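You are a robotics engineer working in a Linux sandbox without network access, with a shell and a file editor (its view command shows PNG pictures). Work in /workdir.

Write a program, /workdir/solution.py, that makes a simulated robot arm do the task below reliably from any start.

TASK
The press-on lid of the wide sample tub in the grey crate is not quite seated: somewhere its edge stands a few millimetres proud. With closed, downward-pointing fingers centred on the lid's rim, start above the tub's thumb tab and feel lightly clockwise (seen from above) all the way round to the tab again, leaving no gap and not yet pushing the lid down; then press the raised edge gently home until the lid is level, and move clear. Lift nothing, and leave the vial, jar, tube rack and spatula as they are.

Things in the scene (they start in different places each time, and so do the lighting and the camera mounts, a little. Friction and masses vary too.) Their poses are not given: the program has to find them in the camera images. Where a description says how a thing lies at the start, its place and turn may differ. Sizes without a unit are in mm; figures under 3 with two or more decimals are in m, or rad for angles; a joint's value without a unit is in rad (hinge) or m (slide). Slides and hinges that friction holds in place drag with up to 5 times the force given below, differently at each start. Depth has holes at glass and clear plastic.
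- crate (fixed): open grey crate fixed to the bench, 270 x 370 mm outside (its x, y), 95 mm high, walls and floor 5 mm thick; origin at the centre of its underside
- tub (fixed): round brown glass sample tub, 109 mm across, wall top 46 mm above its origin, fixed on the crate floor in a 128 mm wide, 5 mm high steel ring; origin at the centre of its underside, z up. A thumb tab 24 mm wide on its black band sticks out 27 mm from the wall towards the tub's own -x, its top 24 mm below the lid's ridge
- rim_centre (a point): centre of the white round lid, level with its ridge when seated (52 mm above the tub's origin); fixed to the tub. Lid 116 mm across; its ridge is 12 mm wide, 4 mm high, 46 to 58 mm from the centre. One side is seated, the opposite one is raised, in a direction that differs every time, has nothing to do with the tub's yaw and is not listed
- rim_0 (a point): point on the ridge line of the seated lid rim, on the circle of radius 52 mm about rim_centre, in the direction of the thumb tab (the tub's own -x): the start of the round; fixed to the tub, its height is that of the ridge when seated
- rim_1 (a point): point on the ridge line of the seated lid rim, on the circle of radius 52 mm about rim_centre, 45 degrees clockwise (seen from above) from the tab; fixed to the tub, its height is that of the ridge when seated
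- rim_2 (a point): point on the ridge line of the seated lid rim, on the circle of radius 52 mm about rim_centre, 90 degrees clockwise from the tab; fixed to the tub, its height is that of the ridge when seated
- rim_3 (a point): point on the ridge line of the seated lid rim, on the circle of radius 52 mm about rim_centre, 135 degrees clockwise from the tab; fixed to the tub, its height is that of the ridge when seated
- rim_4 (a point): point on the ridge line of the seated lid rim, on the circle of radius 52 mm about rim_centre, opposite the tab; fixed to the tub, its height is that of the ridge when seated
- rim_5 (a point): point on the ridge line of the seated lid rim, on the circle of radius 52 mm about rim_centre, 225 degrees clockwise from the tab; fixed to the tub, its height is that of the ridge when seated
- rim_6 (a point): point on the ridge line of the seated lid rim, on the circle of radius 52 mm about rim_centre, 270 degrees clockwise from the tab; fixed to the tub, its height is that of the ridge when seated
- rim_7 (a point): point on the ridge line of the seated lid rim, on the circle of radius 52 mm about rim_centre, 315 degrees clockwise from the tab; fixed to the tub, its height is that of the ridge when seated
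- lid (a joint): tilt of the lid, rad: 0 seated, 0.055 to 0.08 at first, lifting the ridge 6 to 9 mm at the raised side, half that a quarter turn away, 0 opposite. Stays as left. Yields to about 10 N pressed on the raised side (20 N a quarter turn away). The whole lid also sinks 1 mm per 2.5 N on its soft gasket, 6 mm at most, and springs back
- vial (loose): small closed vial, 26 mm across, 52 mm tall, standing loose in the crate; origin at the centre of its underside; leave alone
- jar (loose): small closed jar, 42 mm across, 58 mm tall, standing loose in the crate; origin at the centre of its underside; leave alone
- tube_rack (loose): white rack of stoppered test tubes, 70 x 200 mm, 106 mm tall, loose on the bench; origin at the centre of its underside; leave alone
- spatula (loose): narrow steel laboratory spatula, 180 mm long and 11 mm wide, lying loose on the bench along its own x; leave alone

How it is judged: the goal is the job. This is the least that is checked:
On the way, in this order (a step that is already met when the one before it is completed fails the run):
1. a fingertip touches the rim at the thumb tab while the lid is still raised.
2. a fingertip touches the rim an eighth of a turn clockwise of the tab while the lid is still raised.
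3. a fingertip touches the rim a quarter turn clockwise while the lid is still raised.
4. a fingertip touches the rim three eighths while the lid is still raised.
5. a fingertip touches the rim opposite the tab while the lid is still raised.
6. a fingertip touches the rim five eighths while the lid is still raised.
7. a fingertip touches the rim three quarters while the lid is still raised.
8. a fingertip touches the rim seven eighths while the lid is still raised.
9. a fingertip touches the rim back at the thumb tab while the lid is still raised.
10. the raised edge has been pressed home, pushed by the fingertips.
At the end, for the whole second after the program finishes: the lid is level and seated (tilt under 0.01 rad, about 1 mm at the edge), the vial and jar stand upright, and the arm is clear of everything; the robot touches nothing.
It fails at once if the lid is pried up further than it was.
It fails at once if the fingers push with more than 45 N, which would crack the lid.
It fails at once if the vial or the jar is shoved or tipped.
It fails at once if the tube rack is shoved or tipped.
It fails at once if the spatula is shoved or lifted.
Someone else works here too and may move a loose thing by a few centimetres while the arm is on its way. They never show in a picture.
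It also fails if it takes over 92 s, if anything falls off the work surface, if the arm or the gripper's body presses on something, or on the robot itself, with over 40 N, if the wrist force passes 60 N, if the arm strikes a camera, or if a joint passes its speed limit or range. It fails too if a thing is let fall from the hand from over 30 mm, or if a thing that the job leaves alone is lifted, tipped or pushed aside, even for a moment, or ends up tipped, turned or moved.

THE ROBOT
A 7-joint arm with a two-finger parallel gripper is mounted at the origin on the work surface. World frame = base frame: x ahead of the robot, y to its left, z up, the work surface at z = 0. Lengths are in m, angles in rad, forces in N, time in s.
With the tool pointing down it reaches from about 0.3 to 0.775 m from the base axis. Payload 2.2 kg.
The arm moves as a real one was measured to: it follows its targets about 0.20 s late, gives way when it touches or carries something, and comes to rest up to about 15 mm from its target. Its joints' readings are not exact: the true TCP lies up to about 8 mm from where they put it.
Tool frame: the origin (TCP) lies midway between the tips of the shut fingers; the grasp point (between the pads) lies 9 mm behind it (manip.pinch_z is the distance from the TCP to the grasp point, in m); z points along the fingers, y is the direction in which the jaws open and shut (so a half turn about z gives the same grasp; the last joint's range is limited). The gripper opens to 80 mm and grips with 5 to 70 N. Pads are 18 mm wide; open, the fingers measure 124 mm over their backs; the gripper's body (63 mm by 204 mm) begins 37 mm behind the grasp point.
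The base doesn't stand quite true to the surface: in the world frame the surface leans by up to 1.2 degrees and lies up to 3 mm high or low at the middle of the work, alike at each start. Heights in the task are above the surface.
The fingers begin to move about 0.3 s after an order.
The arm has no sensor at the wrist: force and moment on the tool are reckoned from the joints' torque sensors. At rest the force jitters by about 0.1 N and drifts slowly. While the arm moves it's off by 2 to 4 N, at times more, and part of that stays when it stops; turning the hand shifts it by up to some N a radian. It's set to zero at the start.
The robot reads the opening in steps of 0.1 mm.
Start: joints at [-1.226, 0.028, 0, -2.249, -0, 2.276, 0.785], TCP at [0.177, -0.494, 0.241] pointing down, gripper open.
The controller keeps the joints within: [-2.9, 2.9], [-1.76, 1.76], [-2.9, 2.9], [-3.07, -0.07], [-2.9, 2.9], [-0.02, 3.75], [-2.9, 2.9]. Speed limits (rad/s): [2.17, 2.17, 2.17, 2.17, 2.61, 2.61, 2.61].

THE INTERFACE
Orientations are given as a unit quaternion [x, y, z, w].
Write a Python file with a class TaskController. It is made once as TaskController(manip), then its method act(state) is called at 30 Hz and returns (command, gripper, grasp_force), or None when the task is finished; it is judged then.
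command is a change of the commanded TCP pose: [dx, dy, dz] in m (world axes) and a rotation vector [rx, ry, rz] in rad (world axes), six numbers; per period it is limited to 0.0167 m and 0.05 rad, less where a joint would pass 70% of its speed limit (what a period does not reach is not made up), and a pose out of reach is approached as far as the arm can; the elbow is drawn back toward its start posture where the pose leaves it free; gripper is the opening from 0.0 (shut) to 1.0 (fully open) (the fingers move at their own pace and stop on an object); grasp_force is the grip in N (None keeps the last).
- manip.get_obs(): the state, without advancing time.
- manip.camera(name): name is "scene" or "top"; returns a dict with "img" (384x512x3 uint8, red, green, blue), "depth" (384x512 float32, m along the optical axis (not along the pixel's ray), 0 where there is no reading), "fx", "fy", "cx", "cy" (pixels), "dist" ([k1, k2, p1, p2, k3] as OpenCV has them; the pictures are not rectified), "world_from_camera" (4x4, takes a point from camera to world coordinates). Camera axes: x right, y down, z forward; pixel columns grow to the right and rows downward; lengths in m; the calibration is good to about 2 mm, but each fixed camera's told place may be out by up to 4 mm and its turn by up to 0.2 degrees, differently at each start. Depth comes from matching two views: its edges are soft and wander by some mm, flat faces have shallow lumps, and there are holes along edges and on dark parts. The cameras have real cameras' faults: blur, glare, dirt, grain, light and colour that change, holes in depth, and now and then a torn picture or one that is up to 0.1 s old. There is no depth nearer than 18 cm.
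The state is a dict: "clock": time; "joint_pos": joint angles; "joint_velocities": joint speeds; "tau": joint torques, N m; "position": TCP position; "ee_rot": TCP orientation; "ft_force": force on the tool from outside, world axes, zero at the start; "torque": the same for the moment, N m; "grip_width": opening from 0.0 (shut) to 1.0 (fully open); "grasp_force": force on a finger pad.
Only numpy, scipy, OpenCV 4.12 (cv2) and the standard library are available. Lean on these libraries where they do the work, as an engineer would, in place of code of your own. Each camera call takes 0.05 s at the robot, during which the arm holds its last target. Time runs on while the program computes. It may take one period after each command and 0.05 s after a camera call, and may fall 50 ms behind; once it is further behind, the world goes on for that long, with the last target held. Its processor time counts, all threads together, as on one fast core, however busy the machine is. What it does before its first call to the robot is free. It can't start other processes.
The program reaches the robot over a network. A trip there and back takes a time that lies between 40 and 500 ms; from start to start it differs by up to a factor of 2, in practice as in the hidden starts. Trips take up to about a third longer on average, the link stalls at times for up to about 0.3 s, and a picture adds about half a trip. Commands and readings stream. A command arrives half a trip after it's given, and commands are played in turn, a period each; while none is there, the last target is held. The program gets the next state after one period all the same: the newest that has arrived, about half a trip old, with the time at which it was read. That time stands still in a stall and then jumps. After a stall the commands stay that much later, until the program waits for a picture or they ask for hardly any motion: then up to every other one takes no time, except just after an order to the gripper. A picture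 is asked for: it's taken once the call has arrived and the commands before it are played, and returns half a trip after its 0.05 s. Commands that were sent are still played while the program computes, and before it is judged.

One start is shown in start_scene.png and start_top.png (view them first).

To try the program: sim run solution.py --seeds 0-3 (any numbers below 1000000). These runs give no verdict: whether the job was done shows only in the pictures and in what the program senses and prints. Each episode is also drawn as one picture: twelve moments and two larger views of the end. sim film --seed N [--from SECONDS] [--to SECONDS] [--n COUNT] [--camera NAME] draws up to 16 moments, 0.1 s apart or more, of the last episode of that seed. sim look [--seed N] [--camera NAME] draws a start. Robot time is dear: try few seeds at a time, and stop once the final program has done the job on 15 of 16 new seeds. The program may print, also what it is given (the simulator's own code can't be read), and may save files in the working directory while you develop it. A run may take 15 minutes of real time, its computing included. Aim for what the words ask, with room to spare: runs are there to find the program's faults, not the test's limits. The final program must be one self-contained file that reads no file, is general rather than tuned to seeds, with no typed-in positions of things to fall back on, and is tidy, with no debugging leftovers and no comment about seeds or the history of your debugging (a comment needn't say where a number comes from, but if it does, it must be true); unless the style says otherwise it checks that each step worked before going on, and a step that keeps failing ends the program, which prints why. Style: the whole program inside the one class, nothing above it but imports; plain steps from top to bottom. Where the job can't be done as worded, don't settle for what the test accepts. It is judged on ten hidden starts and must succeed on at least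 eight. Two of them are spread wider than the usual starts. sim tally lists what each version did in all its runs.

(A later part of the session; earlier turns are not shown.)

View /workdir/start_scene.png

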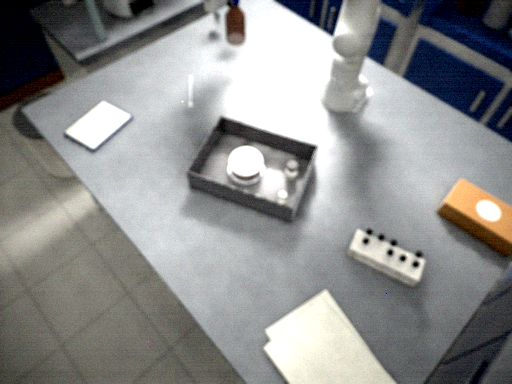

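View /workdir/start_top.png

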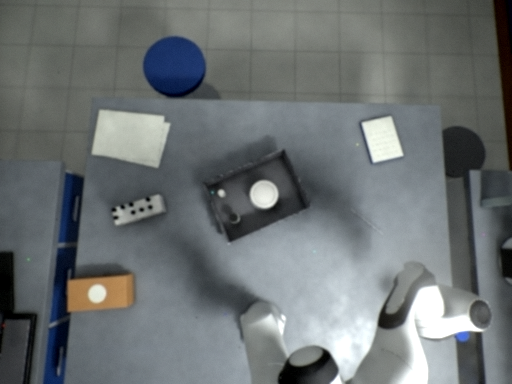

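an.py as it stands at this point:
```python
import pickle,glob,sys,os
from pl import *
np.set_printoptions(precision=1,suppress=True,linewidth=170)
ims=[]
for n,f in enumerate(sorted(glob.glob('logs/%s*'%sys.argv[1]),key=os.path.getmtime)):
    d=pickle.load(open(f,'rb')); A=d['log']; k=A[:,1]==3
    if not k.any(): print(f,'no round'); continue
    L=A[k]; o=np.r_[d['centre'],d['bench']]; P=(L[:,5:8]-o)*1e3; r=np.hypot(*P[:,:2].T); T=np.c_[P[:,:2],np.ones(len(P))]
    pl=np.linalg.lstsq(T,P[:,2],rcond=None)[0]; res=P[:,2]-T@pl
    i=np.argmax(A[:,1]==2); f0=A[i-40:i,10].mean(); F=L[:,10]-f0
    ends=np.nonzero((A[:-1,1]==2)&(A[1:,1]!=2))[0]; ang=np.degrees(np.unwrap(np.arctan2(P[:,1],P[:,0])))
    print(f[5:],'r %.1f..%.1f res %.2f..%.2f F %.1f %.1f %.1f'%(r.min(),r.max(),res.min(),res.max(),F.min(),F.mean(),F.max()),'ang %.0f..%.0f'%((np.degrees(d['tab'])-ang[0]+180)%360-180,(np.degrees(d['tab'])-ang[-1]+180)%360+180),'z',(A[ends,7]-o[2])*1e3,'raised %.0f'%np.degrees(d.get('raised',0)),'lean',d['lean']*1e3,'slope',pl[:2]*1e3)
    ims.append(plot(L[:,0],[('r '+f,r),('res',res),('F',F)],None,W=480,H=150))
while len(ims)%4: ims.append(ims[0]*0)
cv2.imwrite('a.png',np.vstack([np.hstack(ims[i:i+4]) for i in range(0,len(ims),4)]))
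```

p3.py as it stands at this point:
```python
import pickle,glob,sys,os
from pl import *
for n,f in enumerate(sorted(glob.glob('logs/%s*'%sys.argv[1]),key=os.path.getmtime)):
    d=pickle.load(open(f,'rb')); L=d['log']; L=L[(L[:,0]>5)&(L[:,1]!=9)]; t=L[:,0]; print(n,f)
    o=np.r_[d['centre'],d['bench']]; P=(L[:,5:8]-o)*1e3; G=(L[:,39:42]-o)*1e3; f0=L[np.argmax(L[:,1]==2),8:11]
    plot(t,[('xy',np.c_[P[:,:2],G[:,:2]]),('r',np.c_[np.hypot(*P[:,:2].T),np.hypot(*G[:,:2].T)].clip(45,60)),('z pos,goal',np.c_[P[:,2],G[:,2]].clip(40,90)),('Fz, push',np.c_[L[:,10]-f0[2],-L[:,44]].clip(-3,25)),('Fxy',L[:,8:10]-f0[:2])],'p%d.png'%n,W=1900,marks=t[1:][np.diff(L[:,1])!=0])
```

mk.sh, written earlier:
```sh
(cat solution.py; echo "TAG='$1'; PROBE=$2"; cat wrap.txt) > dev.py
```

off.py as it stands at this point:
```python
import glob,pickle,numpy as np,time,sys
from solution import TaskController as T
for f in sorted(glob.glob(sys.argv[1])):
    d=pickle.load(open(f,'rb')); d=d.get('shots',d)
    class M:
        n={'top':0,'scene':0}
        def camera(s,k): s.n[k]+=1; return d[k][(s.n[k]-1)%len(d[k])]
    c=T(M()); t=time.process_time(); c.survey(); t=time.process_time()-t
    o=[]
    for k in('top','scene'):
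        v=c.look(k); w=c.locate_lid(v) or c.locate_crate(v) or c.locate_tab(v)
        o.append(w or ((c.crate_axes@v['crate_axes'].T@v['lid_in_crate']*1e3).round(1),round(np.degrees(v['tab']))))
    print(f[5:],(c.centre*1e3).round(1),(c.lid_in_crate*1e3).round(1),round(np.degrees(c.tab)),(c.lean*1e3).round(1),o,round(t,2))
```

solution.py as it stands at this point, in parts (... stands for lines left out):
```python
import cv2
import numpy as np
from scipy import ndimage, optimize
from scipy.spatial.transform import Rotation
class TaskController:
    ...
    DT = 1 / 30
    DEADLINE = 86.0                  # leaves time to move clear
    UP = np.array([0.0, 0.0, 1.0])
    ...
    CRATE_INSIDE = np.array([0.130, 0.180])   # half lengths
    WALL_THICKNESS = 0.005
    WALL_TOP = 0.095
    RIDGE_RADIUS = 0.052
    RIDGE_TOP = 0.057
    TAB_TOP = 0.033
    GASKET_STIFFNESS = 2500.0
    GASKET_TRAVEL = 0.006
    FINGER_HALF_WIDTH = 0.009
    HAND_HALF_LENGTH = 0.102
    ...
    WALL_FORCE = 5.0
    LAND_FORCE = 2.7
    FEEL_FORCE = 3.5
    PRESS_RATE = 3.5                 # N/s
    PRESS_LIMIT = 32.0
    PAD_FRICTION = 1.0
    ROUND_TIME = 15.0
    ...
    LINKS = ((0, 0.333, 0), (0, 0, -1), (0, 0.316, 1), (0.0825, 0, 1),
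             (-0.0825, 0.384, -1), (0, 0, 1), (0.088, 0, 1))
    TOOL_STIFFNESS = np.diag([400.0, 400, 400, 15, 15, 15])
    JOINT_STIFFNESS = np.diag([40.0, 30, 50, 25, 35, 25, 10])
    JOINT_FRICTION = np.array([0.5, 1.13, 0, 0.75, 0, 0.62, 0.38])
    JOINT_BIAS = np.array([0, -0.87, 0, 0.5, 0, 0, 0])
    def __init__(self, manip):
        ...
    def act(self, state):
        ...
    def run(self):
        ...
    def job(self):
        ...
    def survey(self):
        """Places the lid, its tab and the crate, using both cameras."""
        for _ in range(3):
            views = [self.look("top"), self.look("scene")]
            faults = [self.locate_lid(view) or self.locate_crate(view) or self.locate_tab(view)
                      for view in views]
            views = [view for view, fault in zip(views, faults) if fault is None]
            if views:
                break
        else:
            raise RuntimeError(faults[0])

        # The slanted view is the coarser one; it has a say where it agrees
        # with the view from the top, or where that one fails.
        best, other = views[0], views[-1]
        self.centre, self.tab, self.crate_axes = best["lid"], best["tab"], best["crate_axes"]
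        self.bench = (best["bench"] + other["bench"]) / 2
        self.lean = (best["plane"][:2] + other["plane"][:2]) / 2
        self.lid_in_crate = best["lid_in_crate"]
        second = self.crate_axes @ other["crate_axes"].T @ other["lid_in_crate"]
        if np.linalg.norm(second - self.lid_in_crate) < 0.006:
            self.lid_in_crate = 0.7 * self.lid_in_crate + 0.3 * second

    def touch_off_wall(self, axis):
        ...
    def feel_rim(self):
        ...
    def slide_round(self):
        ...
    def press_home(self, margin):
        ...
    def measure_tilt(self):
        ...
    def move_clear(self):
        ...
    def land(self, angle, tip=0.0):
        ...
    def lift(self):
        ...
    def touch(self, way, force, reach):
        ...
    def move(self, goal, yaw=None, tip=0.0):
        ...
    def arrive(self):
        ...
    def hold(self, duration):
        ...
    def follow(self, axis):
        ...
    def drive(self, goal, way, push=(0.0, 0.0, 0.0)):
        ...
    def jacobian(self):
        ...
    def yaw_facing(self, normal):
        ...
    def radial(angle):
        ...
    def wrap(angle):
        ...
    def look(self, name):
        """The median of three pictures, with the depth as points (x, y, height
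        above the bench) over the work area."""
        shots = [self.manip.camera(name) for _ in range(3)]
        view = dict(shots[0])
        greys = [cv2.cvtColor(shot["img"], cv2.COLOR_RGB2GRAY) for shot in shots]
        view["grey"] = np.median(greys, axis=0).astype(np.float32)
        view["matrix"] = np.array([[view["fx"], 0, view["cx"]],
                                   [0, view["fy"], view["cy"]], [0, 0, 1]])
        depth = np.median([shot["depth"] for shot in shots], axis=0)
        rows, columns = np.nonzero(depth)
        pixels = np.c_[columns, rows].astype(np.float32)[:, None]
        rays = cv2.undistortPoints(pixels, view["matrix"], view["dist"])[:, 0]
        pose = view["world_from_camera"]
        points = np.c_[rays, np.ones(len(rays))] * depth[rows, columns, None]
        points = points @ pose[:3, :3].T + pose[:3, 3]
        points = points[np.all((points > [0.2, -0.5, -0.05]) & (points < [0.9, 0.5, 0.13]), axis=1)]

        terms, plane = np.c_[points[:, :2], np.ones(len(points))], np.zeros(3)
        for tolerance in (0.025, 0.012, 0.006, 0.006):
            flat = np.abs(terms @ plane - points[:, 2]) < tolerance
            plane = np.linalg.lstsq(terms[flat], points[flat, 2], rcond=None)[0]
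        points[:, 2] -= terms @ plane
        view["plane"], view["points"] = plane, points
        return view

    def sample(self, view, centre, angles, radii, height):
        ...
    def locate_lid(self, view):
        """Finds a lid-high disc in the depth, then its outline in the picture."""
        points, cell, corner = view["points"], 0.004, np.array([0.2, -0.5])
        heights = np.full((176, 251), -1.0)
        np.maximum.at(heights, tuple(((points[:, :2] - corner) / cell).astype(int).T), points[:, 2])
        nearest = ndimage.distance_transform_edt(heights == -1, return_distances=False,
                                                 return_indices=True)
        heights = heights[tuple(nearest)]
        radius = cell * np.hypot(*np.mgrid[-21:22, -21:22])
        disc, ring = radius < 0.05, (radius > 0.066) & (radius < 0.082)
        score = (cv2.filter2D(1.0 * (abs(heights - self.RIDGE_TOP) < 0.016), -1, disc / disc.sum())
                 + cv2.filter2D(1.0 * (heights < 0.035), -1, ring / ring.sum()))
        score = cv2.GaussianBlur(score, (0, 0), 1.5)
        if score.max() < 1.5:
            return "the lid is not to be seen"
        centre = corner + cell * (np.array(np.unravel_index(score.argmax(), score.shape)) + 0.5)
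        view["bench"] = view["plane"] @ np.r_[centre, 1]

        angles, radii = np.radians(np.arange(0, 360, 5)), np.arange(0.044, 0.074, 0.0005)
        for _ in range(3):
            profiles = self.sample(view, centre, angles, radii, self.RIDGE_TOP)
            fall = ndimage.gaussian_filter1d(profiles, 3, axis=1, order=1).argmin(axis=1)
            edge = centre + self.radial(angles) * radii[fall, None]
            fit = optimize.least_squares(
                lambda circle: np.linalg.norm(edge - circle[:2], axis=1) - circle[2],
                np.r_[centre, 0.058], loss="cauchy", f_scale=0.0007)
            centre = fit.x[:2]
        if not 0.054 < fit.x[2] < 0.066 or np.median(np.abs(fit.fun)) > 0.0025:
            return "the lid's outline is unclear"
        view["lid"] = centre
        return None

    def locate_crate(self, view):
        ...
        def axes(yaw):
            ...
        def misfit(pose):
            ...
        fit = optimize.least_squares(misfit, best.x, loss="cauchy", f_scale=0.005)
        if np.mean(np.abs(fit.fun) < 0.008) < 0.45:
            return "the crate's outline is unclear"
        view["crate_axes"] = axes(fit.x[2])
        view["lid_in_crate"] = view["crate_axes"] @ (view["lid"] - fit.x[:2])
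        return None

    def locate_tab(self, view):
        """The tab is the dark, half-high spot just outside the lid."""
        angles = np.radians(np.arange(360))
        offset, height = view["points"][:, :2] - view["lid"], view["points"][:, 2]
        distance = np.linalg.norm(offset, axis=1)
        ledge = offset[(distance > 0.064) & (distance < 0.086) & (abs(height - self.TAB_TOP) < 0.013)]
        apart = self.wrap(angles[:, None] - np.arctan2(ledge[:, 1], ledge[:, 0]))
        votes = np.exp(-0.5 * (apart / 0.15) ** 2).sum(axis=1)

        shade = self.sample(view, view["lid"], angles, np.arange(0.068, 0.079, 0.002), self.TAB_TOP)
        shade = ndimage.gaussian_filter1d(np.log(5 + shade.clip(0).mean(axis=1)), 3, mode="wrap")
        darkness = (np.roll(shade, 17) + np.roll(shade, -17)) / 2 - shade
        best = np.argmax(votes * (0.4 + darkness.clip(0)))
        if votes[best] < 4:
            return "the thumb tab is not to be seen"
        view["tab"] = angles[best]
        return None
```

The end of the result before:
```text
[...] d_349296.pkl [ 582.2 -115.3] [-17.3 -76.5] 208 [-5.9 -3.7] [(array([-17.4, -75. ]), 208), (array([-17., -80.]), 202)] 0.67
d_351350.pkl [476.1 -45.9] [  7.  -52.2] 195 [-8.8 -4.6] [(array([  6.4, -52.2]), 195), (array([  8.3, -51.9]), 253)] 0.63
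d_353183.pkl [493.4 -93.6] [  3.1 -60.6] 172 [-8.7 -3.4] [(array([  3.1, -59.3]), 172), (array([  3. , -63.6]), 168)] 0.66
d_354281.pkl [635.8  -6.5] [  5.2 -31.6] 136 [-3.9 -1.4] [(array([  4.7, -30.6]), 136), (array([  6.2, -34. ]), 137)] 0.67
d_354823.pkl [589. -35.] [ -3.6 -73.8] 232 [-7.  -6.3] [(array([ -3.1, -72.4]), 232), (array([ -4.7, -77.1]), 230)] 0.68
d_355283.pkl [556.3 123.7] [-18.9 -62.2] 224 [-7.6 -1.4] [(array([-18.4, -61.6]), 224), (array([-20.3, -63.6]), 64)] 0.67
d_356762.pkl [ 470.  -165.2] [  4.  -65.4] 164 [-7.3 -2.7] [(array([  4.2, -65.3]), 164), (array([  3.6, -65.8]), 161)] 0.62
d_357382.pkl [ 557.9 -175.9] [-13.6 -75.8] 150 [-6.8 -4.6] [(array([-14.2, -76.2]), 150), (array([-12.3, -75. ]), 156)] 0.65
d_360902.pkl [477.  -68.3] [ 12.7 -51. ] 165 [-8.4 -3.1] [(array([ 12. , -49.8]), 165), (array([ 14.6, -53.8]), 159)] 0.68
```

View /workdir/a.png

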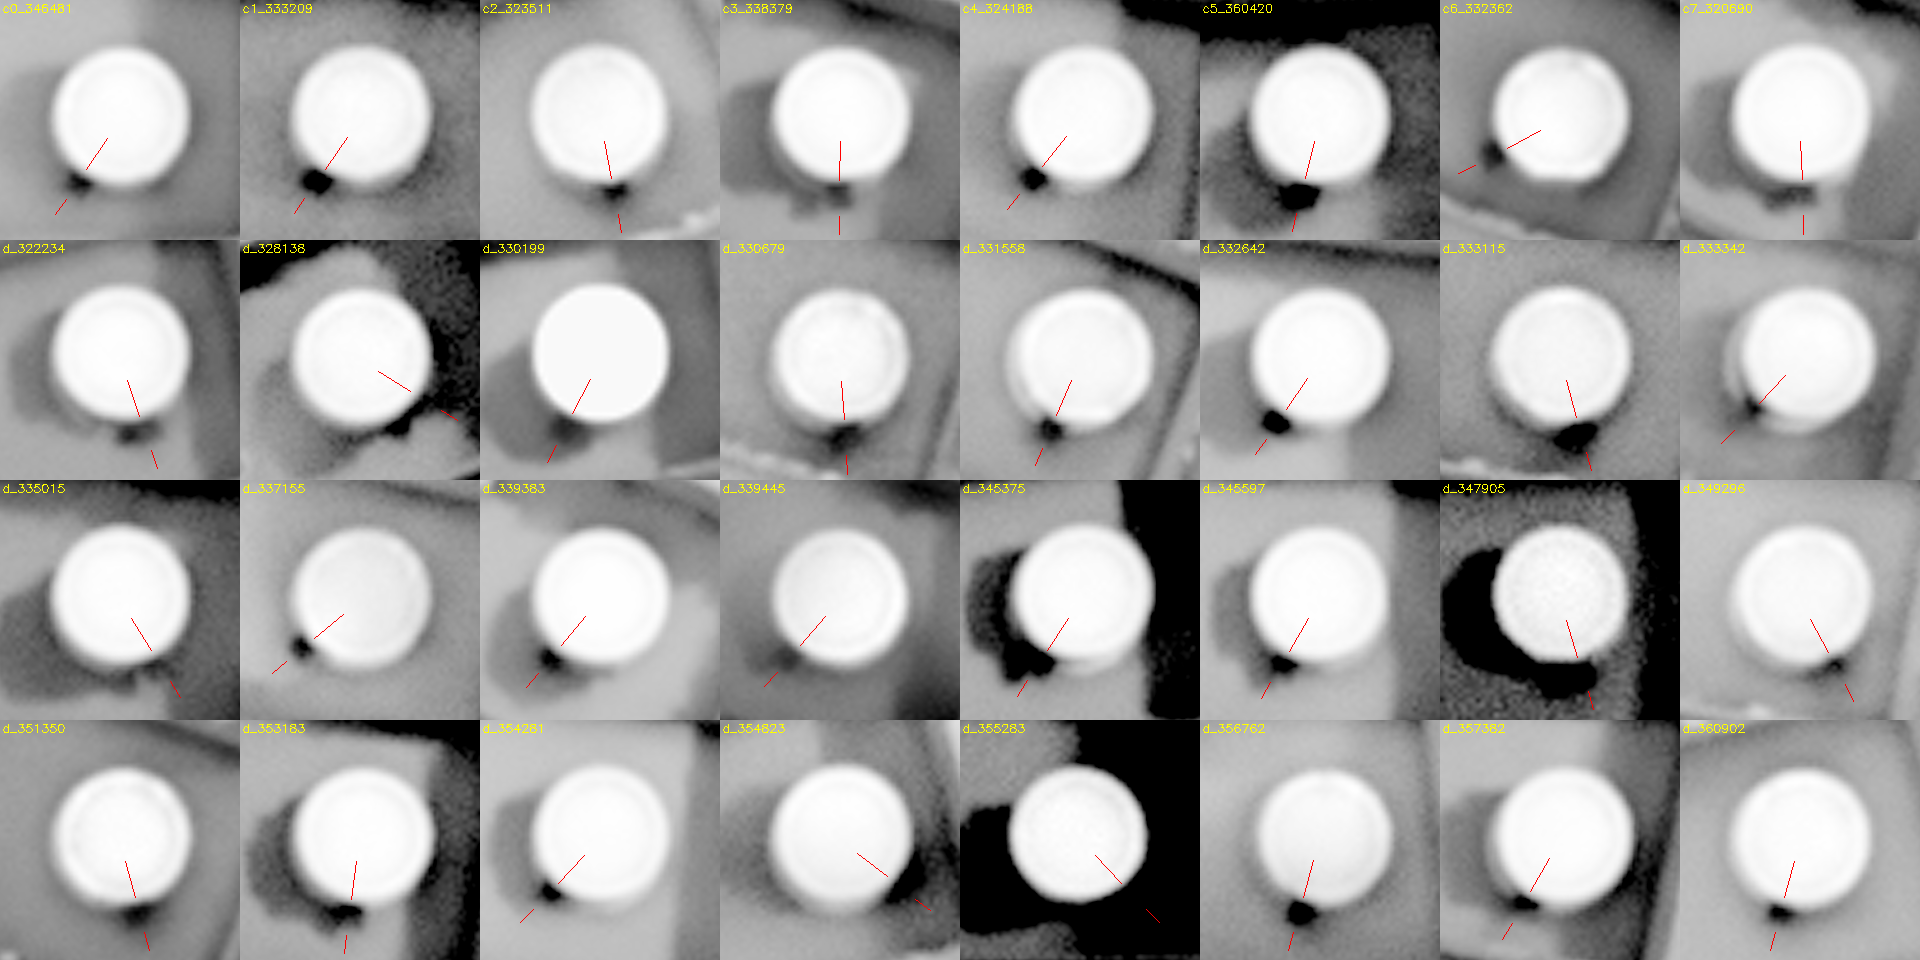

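```bash
cd /workdir; cat > tb.py <<'E'
import glob,pickle,numpy as np,cv2,sys
from solution import TaskController as T
ims=[]
for f in sorted(glob.glob('data/*')):
    d=pickle.load(open(f,'rb'))
    class M:
        n={'top':0,'scene':0}
        def camera(s,k): s.n[k]+=1; return d[k][(s.n[k]-1)%len(d[k])]
    c=T(M()); out=f[5:13]
    for k in('top','scene'):
        v=c.look(k)
        if c.locate_lid(v): out+=' | none'; continue
        P=v['points']; A=np.radians(np.arange(360)); out+=' |'
        for cen,r0 in((0,.064),(0,.068),(1,.066)):
            C=v['lid']
            if cen: C=P[(np.linalg.norm(P[:,:2]-C,axis=1)<.07)&(P[:,2]>.048)&(P[:,2]<.08),:2].mean(0)
            o=P[:,:2]-C; r=np.linalg.norm(o,axis=1); l=o[(r>r0)&(r<.086)&(abs(P[:,2]-.033)<.013)]
            s=np.exp(-.5*(c.wrap(A[:,None]-np.arctan2(l[:,1],l[:,0]))/.15)**2).sum(1); b=s.argmax()
            out+='  %3d %4.1f/%4.1f'%(b,s[b],s[abs(c.wrap(A-A[b]))>.5].max())
        if k=='top':
            o=P[:,:2]-v['lid']; im=np.zeros((240,240,3),'u1'); m=abs(o).max(1)<.11
            col=cv2.applyColorMap((P[m,2]/.08*255).clip(0,255).astype('u1')[:,None],cv2.COLORMAP_TURBO)[:,0]
            for q,cc in zip(o[m],col): cv2.circle(im,(int(120-q[1]*1090),int(120-q[0]*1090)),3,cc.tolist(),-1)
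            ims.append(im)
    print(out)
cv2.imwrite('a.png',np.vstack([np.hstack(ims[i:i+8]) for i in range(0,len(ims),8)]))
E
python3 tb.py
```

View /workdir/a.png

```text
c0_34648 |  146 21.8/ 5.8  146 17.0/ 4.0  148 21.9/ 2.8 |  150 18.1/10.2  150 12.9/ 8.4  155 14.6/ 9.7
c1_33320 |  145 18.1/ 4.6  145 14.7/ 2.6  144 12.9/ 4.7 |  142 31.3/ 8.8  143 25.7/ 5.5  149 26.9/ 9.2
c2_32351 |  191 16.4/ 2.8  191 11.9/ 2.7  192 12.2/ 2.8 |  188 18.4/ 8.6  189 16.9/ 6.4  193 17.0/11.8
c3_33837 |  179 28.9/ 5.8  179 23.5/ 3.0  180 23.2/ 6.0 |  178 16.8/ 8.8  179 14.7/ 8.0  181 14.0/ 7.1
c4_32418 |  138  8.7/ 5.4  139  5.8/ 3.1  139  7.8/ 4.4 |  142 28.3/ 9.4  142 22.5/ 7.4  147 22.4/ 9.3
c5_36042 |  165 10.9/ 3.5  164  6.7/ 2.0  164  6.7/ 4.0 |  167 22.5/11.1  169 18.8/ 9.1  174 19.8/13.5
c6_33236 |  118 23.0/ 4.3  118 17.8/ 2.3  118 19.4/ 3.1 |  118 20.5/10.9  118 15.4/ 8.8  122 12.7/ 9.9
c7_32069 |  183 14.6/ 4.6  183  9.6/ 2.5  181  9.5/ 3.5 |  182 15.8/15.4  185 12.1/ 7.3  185 16.1/10.5
d_322234 |  204 15.6/ 5.5  204 12.3/ 5.0  208 13.2/ 7.1 |  199  9.8/ 6.2  200  7.9/ 6.2  201  8.6/ 5.8
d_328138 |  234 23.6/ 5.0  234 19.1/ 2.6  234 22.2/ 3.4 | none
d_330199 |  151 19.1/ 4.3  151 14.8/ 2.8  151 14.7/ 3.8 |  150 28.3/13.2  151 23.4/ 8.1  159 22.6/13.9
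d_330679 |  188 16.4/ 3.1  189 11.7/ 2.0  191 11.1/ 3.9 |  241 10.9/10.5  186  7.6/ 7.0  251 11.6/11.4
d_331558 |  156 19.6/ 5.0  156 15.0/ 2.9  155 15.7/ 4.3 |  155 18.5/ 4.8  158 14.9/ 4.8  161 17.0/ 4.9
d_332642 |  146 19.2/ 3.6  146 14.5/ 0.2  145 14.4/ 3.5 | none
d_333115 |  197 16.5/ 5.1  197 13.9/ 4.7  198 15.8/ 4.9 |  255 10.1/ 8.8  254  8.2/ 7.6  260 11.1/ 8.8
d_333342 |  137 19.8/ 6.3  137 13.4/ 5.3  138 13.3/ 6.5 |  131 13.0/ 9.6  132  9.4/ 7.3  138  9.4/ 9.1
d_335015 |  212 18.0/ 5.7  211 13.2/ 4.0  213 15.5/ 5.2 |  208 12.6/ 6.0  211  8.8/ 5.9  211 10.0/ 9.2
d_337155 |  132 17.3/ 5.0  132 12.0/ 1.1  134 13.6/ 2.9 |  129 14.5/ 7.4  130  8.9/ 5.4  139 12.2/12.0
d_339383 |  141 19.9/ 3.9  141 15.2/ 1.0  140 13.3/ 4.0 |  137 15.7/ 9.2  137 10.9/ 8.0  141 10.8/ 9.4
d_339445 |  139 15.0/ 4.1  139 10.6/ 2.4  139 12.5/ 2.8 |  138 28.1/ 9.4  138 23.4/ 8.2  143 23.6/ 9.5
d_345375 |  145 14.2/ 5.3  147 10.3/ 4.6  147  6.3/ 5.5 |  145 33.6/12.3  145 28.7/ 9.4  153 28.2/11.7
d_345597 |  151 19.4/ 4.1  151 14.1/ 1.0  148 14.0/ 3.3 |  153 28.4/ 8.7  153 22.6/ 8.7  159 24.9/ 7.4
d_347905 |  195 14.8/ 4.7  195 10.7/ 2.3  196 10.6/ 4.3 |  209 10.6/ 9.6  244  8.9/ 8.3  209 13.8/12.0
d_349296 |  206 22.2/ 5.3  207 18.8/ 4.5  206 20.6/ 4.6 |  202  9.9/ 4.9  202  8.9/ 4.9  201  8.8/ 4.3
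d_351350 |  198 20.8/ 2.2  198 16.2/ 0.2  199 16.1/ 1.0 |  253 13.2/ 7.2  259  9.9/ 7.0  249 13.3/ 8.7
d_353183 |  176 21.8/ 3.3  177 17.0/ 1.0  178 17.0/ 3.1 |  173 10.3/ 5.3  175  9.7/ 3.6  178 10.5/ 5.4
d_354281 |  136 11.6/ 5.4  136  8.2/ 3.3  136  8.9/ 4.7 |  140 29.6/ 8.3  140 24.0/ 6.4  148 26.6/11.7
d_354823 |  238 14.2/ 5.9  238 10.2/ 5.2  238 12.6/ 5.5 |  232 10.0/ 2.1  235  9.3/ 1.9  216  5.2/ 3.6
d_355283 |  224 20.9/ 5.7  225 17.3/ 3.1  226 20.4/ 5.8 |   66  8.6/ 7.7  176  5.5/ 4.2  181 10.3/ 6.5
d_356762 |  161 15.8/ 6.0  164 11.6/ 2.3  164 11.6/ 5.5 |  163 19.3/ 9.8  165 15.2/ 6.5  166 17.4/ 9.5
d_357382 |  157 19.6/ 6.0  157 15.5/ 4.8  156 18.0/ 5.6 |  156 20.4/ 8.6  158 16.6/ 7.2  163 20.8/13.2
d_360902 |  166 16.8/ 4.7  166 12.1/ 1.0  165 13.5/ 4.0 |  165 18.3/ 7.6  165 14.4/ 6.9  170 15.9/ 7.1
```

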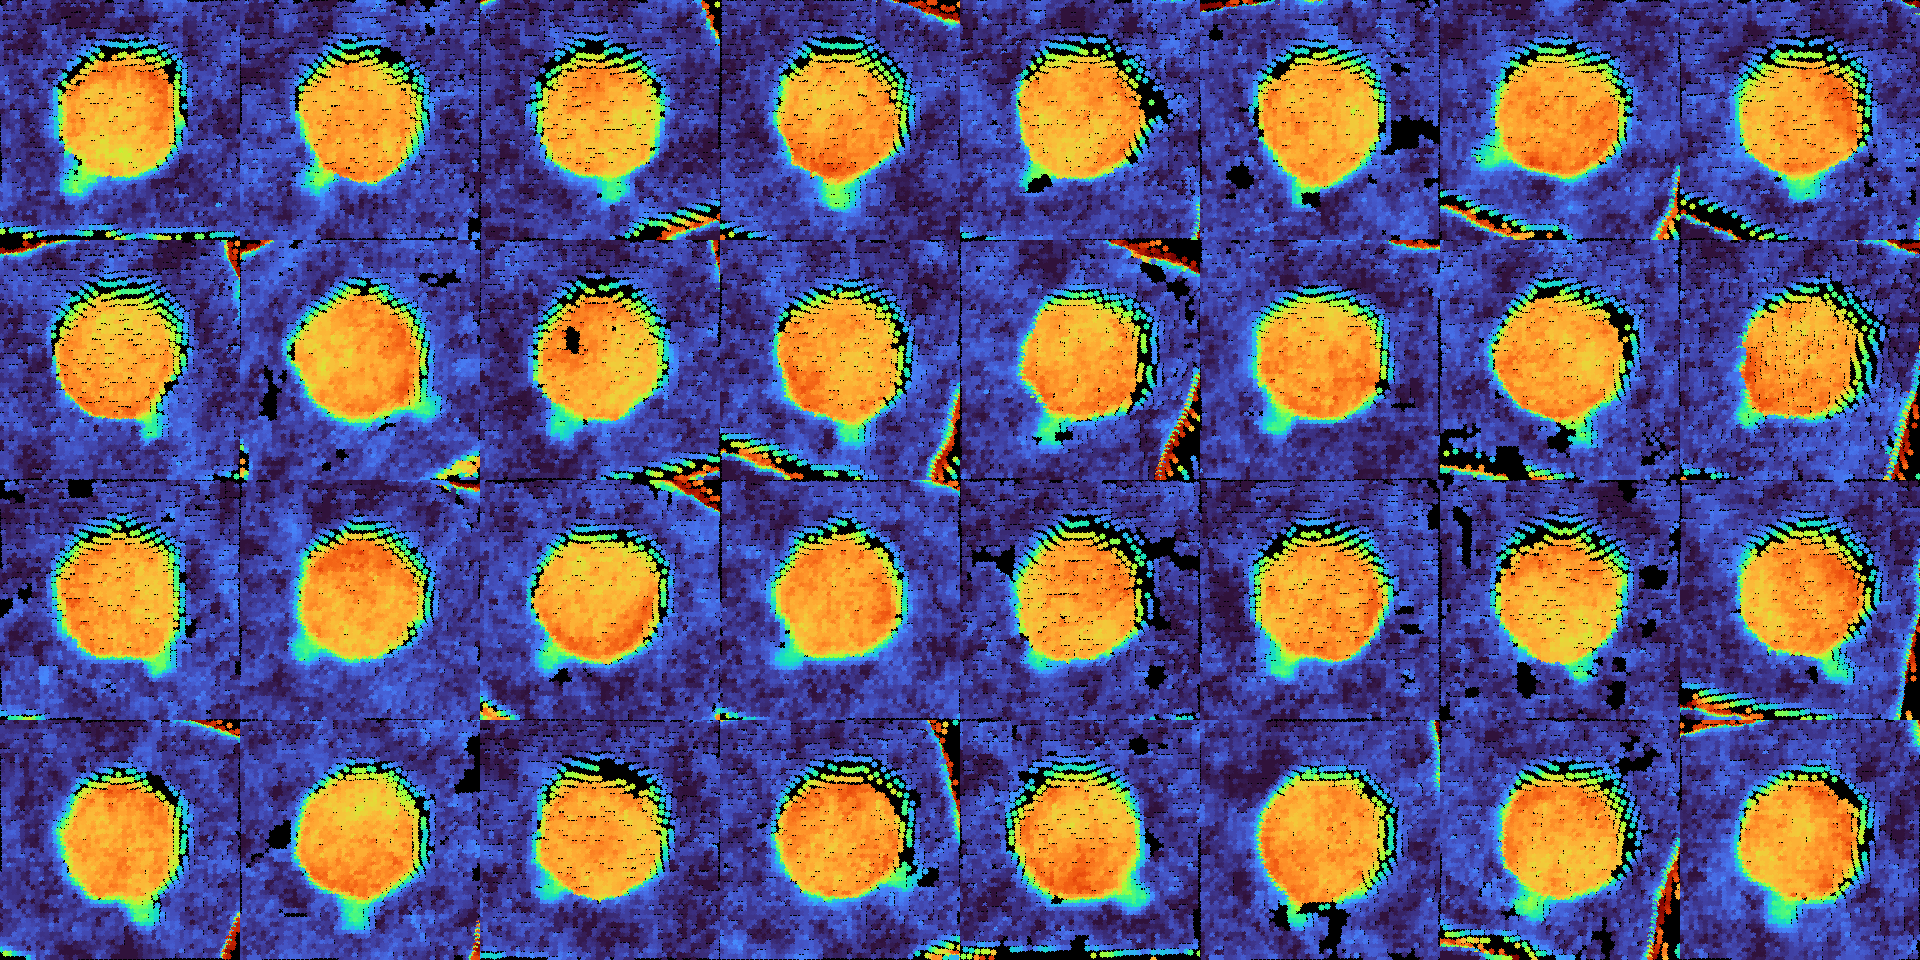

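```bash
cd /workdir; python3 - <<'E'
s=open('solution.py').read()
def rep(a,b,n=1):
    global s
    assert s.count(a)==n,(a,s.count(a)); s=s.replace(a,b)
a=s.index('        for _ in range(3):\n            views ='); b=s.index('        self.bench = (best')
s=s[:a]+'''        for tries_left in (2, 1, 0):
            views = [self.look("top"), self.look("scene")]
            faults = [self.locate_lid(view) or self.locate_crate(view) for view in views]
            views = [view for view, fault in zip(views, faults) if fault is None]
            if not views or (faults[0] and tries_left):
                continue
            self.tab = self.tab_direction(views)
            if self.tab is not None:
                break
        else:
            raise RuntimeError(faults[0] or "the thumb tab is not to be seen")

        # The slanted view is the coarser one; it has a say where it agrees
        # with the view from the top, or where that one keeps failing.
        best, other = views[0], views[-1]
        self.centre, self.crate_axes = best["lid"], best["crate_axes"]
'''+s[b:]
a=s.index('    def locate_tab(')
s=s[:a]+'''    def tab_direction(self, views):
        """The direction of the dark, half-high spot just outside the lid, or
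        None if no such spot stands out."""
        angles, score = np.radians(np.arange(360)), np.zeros(360)
        for view, weight in zip(views, (1.0, 0.25)):
            offset = view["points"][:, :2] - view["lid"]
            distance = np.linalg.norm(offset, axis=1)
            half_high = np.abs(view["points"][:, 2] - self.TAB_TOP) < 0.013
            ledge = offset[half_high & (distance > 0.065) & (distance < 0.086)]
            apart = self.wrap(angles[:, None] - np.arctan2(ledge[:, 1], ledge[:, 0]))
            votes = np.exp(-0.5 * (apart / 0.15) ** 2).sum(axis=1)

            radii = np.arange(0.068, 0.079, 0.002)
            shade = self.sample(view, view["lid"], angles, radii, self.TAB_TOP).mean(axis=1)
            shade = ndimage.gaussian_filter1d(np.log(5 + shade.clip(0)), 3, mode="wrap")
            darkness = (np.roll(shade, 17) + np.roll(shade, -17)) / 2 - shade
            score += weight * votes * (0.4 + darkness.clip(0))
        best = angles[score.argmax()]
        rival = score[np.abs(self.wrap(angles - best)) > 0.5].max()
        return best if score.max() > max(2.0, 1.4 * rival) else None
'''
rep('''        depth = np.median([shot["depth"] for shot in shots], axis=0)
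''','''        depths = np.sort([shot["depth"] for shot in shots], axis=0)
        depth = np.where(depths[1] > 0, depths[1], depths[2])
''')
open('solution.py','w').write(s)
E
sed -i 's/ or c.locate_tab(v)//; s/,round(np.degrees(v\[.tab.\])))/,)/' off.py
sed 's/^        return best if score/        print(round(score.max(),1),round(score.max()\/rival,1),end=" ")\n&/' solution.py > soldbg.py; sed 's/from solution/from soldbg/' off.py > off2.py; python3 off2.py 'data/*' | cut -c1-150
sh mk.sh c 1; sim run dev.py --seeds 20-25 | grep -v drawn; python3 an.py c_;  python3 p3.py c_
```

View /workdir/a.png

```text
30.7 11.8 c0_346481.pkl [558.2  -7.2] [-17.1 -56.3] 146 [-6.  -5.1] [(array([-17.4, -56.7]),), (array([-16. , -55.8]),)] 0.65
40.9 22.3 c1_333209.pkl [601.7   2.1] [  2.7 -43. ] 145 [-4.8 -2.4] [(array([  2.4, -43. ]),), (array([  4.2, -44.3]),)] 0.69
23.8 12.0 c2_323511.pkl [600.6 108.3] [ -9.1 -56.6] 191 [-6.3  0.3] [(array([ -8.9, -56. ]),), (array([ -9.7, -56.2]),)] 0.67
28.1 10.0 c3_338379.pkl [626.5 -76. ] [ 12.5 -35.4] 180 [-8.1 -2.4] [(array([ 12.5, -34.5]),), (array([ 14.2, -34.7]),)] 0.69
34.7 9.9 c4_324188.pkl [ 573.1 -124.5] [  4.5 -59.5] 142 [-8.  -3.4] [(array([  4.2, -59.6]),), (array([  7.1, -62.9]),)] 0.65
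31.2 13.0 c5_360420.pkl [566.1  14.8] [ 19.7 -48.2] 167 [-5.9 -5.1] [(array([ 19.2, -47.8]),), (array([ 19.5, -49.1]),)] 0.7
22.9 12.7 c6_332362.pkl [540.7  -1.6] [-18.4 -59.5] 118 [-7.6 -4.1] [(array([-18.5, -58.4]),), (array([-19.6, -60.5]),)] 0.67
12.8 5.1 c7_320690.pkl [622.9 -33.3] [ -7.4 -36.2] 181 [-5.5 -4.6] [(array([ -7.2, -37. ]),), (array([ -7.1, -44.4]),)] 0.62
9.5 3.4 d_322234.pkl [627.2 -33. ] [ 12.7 -60.9] 199 [-6.1 -1.9] [(array([ 13.6, -60.1]),), (array([ 10.7, -62.9]),)] 0.7
19.1 10.0 d_328138.pkl [469.1 -41.9] [ -2.2 -31.4] 238 [-6.5 -2.9] [(array([ -2.2, -31.4]),), "the lid's outline is unclear"] 0.54
22.9 12.6 d_330199.pkl [595.   40.4] [ -8.1 -56.8] 149 [-6.8 -3. ] [(array([ -7.8, -56.4]),), (array([ -8.7, -57.6]),)] 0.73
12.7 7.6 d_330679.pkl [539.9 -93. ] [-20.2 -68.6] 185 [-8.  -4.7] [(array([-20.6, -67. ]),), (array([-19.2, -72.1]),)] 0.68
41.8 19.8 d_331558.pkl [ 459.8 -171. ] [ 19.5 -74.5] 157 [-6.8 -5.8] [(array([ 19.4, -73.7]),), (array([ 19.8, -76.2]),)] 0.69
41.1 30.4 d_332642.pkl [477.4   3.6] [ 16.5 -39.9] 146 [-7.2 -7. ] [(array([ 16.5, -39.9]),), "the lid's outline is unclear"] 0.56
21.3 7.4 d_333115.pkl [524.3 -48. ] [-17.8 -32.5] 195 [-6.6 -5.1] [(array([-18.2, -31.5]),), (array([-16.8, -35. ]),)] 0.75
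20.7 6.1 d_333342.pkl [ 534.6 -267.7] [  7.1 -76. ] 136 [-5.6 -4.3] [(array([  7.1, -75.9]),), (array([  7. , -76.3]),)] 0.67
14.6 4.4 d_335015.pkl [547.4  26. ] [ -0.1 -41.6] 212 [-6.2 -4.8] [(array([ -0.1, -41.2]),), (array([ -0.2, -42.7]),)] 0.71
31.7 15.2 d_337155.pkl [494.4 -93.7] [ 10.  -37.3] 130 [-8.6 -5.2] [(array([  8.9, -36.7]),), (array([ 12.5, -38.7]),)] 0.68
35.4 17.6 d_339383.pkl [514.8 -37.1] [  9.2 -34.9] 140 [-8.4 -3.4] [(array([  8.4, -34. ]),), (array([ 11. , -36.9]),)] 0.68
15.9 10.6 d_339445.pkl [488.1  42.3] [  3.6 -41.8] 135 [-6.  -5.3] [(array([  3. , -41.7]),), (array([  5. , -41.9]),)] 0.7
24.4 10.6 d_345375.pkl [ 646.3 -105. ] [  2.1 -52.3] 146 [-7.3 -5.3] [(array([  1.5, -51.8]),), (array([  3.4, -53.4]),)] 0.69
39.2 14.9 d_345597.pkl [609.5  74. ] [  5.8 -39. ] 149 [-5.9 -3.2] [(array([  5.7, -38.2]),), (array([  5.9, -40.9]),)] 0.69
13.3 4.8 d_347905.pkl [648.9  28. ] [  7.5 -32. ] 197 [-8.4 -2.9] [(array([  7.2, -31.5]),), (array([  8.2, -33.1]),)] 0.67
23.9 9.5 d_349296.pkl [ 582.2 -115.3] [-17.4 -76.4] 208 [-5.9 -3.7] [(array([-17.8, -74.9]),), (array([-16.5, -79.8]),)] 0.69
18.3 11.1 d_351350.pkl [476.1 -45.9] [  7.2 -52.3] 195 [-8.8 -4.6] [(array([  6.4, -52.2]),), (array([  9.1, -52.5]),)] 0.66
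25.2 17.8 d_353183.pkl [493.5 -93.6] [  3.1 -60.6] 171 [-8.7 -3.4] [(array([  3. , -59.2]),), (array([  3.2, -63.7]),)] 0.69
23.0 10.6 d_354281.pkl [635.9  -6.6] [  5.3 -31.6] 136 [-3.9 -1.4] [(array([  4.7, -30.6]),), (array([  6.6, -33.8]),)] 0.69
11.1 4.3 d_354823.pkl [588.9 -34.9] [ -3.6 -73.6] 232 [-7.  -6.3] [(array([ -3.2, -72.3]),), (array([ -4.6, -76.8]),)] 0.7
9.2 1.9 d_355283.pkl [556.1 123.7] [-18.9 -62.3] 224 [-7.6 -1.4] [(array([-18.5, -61.8]),), (array([-20. , -63.3]),)] 0.69
34.6 10.1 d_356762.pkl [ 470.1 -165.1] [  4.  -65.3] 164 [-7.3 -2.7] [(array([  4.2, -65.1]),), (array([  3.7, -65.9]),)] 0.66
25.4 7.9 d_357382.pkl [ 557.9 -175.9] [-13.6 -75.7] 150 [-6.8 -4.6] [(array([-14.3, -76.1]),), (array([-12. , -74.9]),)] 0.67
29.8 12.7 d_360902.pkl [477.  -68.3] [ 12.6 -50.8] 165 [-8.4 -3.1] [(array([ 11.6, -49.6]),), (array([ 14.7, -53.7]),)] 0.69
seed 20: ran (80.42 s, 0.16 s of it while the program computed)
  peaks (forces smoothed over 0.04 s; joint_speed as a share of its limit): {'wrist_N': 16.59, 'joint_speed': 0.36}
  printed:
    Edge is 8.0 mm proud, 255 deg clockwise of the tab
    Lid seated: tilt left 0.0036 rad
    done at 61.0 c0 [588.9 -34.9] corr [7.2 0.8] in crate [ -4. -74.] tab 232
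    probe [[35.6, -1.1], [1.0, 34.2], [-34.8, -0.8], [-0.7, -29.5]] err 0.4 2.4
seed 21: ran (78.67 s, 0.16 s of it while the program computed)
  peaks (forces smoothed over 0.04 s; joint_speed as a share of its limit): {'wrist_N': 15.8, 'joint_speed': 0.43}
  printed:
    Edge is 7.0 mm proud, 121 deg clockwise of the tab
    Lid seated: tilt left 0.0021 rad
    done at 59.5 c0 [635.9  -6.6] corr [ 2.2 -5.9] in crate [  5. -32.] tab 136
    probe [[35.9, 1.0], [4.5, 33.4], [-36.5, 2.0], [-3.5, -30.5]] err -0.3 1.4
seed 22: ran (84.02 s, 0.09 s of it while the program computed)
  peaks (forces smoothed over 0.04 s; joint_speed as a share of its limit): {'wrist_N': 17.58, 'joint_speed': 0.29}
  printed:
    Edge is 7.5 mm proud, 350 deg clockwise of the tab
    Lid seated: tilt left -0.0032 rad
    done at 64.6 c0 [469.1 -41.9] corr [6.9 0.4] in crate [ -2. -31.] tab 238
    probe [[36.5, -0.2], [0.1, 34.0], [-34.9, 0.6], [0.5, -30.1]] err 0.8 1.9
seed 23: ran (78.82 s, 0.16 s of it while the program computed)
  peaks (forces smoothed over 0.04 s; joint_speed as a share of its limit): {'wrist_N': 16.28, 'joint_speed': 0.43}
  printed:
    Edge is 7.0 mm proud, 233 deg clockwise of the tab
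    Lid seated: tilt left -0.0006 rad
    done at 59.8 c0 [609.5  74. ] corr [5.8 1.2] in crate [  6. -39.] tab 149
    probe [[34.6, -1.1], [3.8, 32.2], [-35.2, 0.1], [-2.9, -28.5]] err -0.3 1.8
seed 24: ran (79.21 s, 0.15 s of it while the program computed)
  peaks (forces smoothed over 0.04 s; joint_speed as a share of its limit): {'wrist_N': 15.97, 'joint_speed': 0.34}
  printed:
    Edge is 6.6 mm proud, 210 deg clockwise of the tab
    Lid seated: tilt left 0.0010 rad
    done at 60.1 c0 [ 646.3 -105. ] corr [ 9.6 -9.5] in crate [  2. -52.] tab 146
    probe [[35.6, -0.1], [1.9, 34.6], [-34.2, -0.3], [-1.4, -28.4]] err 0.7 3.1
seed 25: ran (78.24 s, 0.15 s of it while the program computed)
  peaks (forces smoothed over 0.04 s; joint_speed as a share of its limit): {'wrist_N': 16.68, 'joint_speed': 0.43}
  printed:
    Edge is 6.0 mm proud, 35 deg clockwise of the tab
    Lid seated: tilt left -0.0078 rad
    done at 59.4 c0 [539.9 -93. ] corr [ 7.2 -2.5] in crate [-20. -69.] tab 185
    probe [[36.4, -0.1], [2.4, 34.3], [-35.3, 0.3], [-1.9, -29.9]] err 0.6 2.2
6 run
c_6094_740.pkl r 49.1..54.1 res -0.64..0.98 F -0.8 2.2 5.1 ang -3..364 z [57.9 63.2 55.3 55.1] raised -84 lean [-5.9 -3.2] slope [  1.3 -70.3]
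c_4690_-418.pkl r 49.9..53.8 res -0.79..1.12 F -0.2 2.7 5.7 ang 2..364 z [64.7 64.8 56.3 56.1] raised -112 lean [-6.5 -2.9] slope [-33.4 -70. ]
c_5889_-349.pkl r 49.4..54.2 res -0.57..0.54 F 0.6 2.3 4.0 ang 2..364 z [59.9 64.6 55.9 55.9] raised -23 lean [-7.  -6.3] slope [ 64.1 -36.8]
c_6358_-65.pkl r 49.3..54.2 res -0.25..0.32 F 1.0 3.1 5.1 ang -2..364 z [60.8 65.9 58.7 58.9] raised 15 lean [-3.9 -1.4] slope [60.8 16.1]
c_6463_-1050.pkl r 49.2..54.6 res -0.49..0.83 F 0.8 3.4 5.4 ang -2..364 z [62.3 68.5 61.  60.7] raised -64 lean [-7.3 -5.3] slope [ 20.3 -62.7]
c_5399_-930.pkl r 49.4..54.7 res -0.35..0.20 F 0.9 3.1 5.5 ang 0..364 z [70.9 71.  64.1 64.4] raised 150 lean [-8.  -4.7] slope [-58.1  24.5]
0 logs/c_6094_740.pkl
1 logs/c_4690_-418.pkl
2 logs/c_5889_-349.pkl
3 logs/c_6358_-65.pkl
4 logs/c_6463_-1050.pkl
5 logs/c_5399_-930.pkl
```

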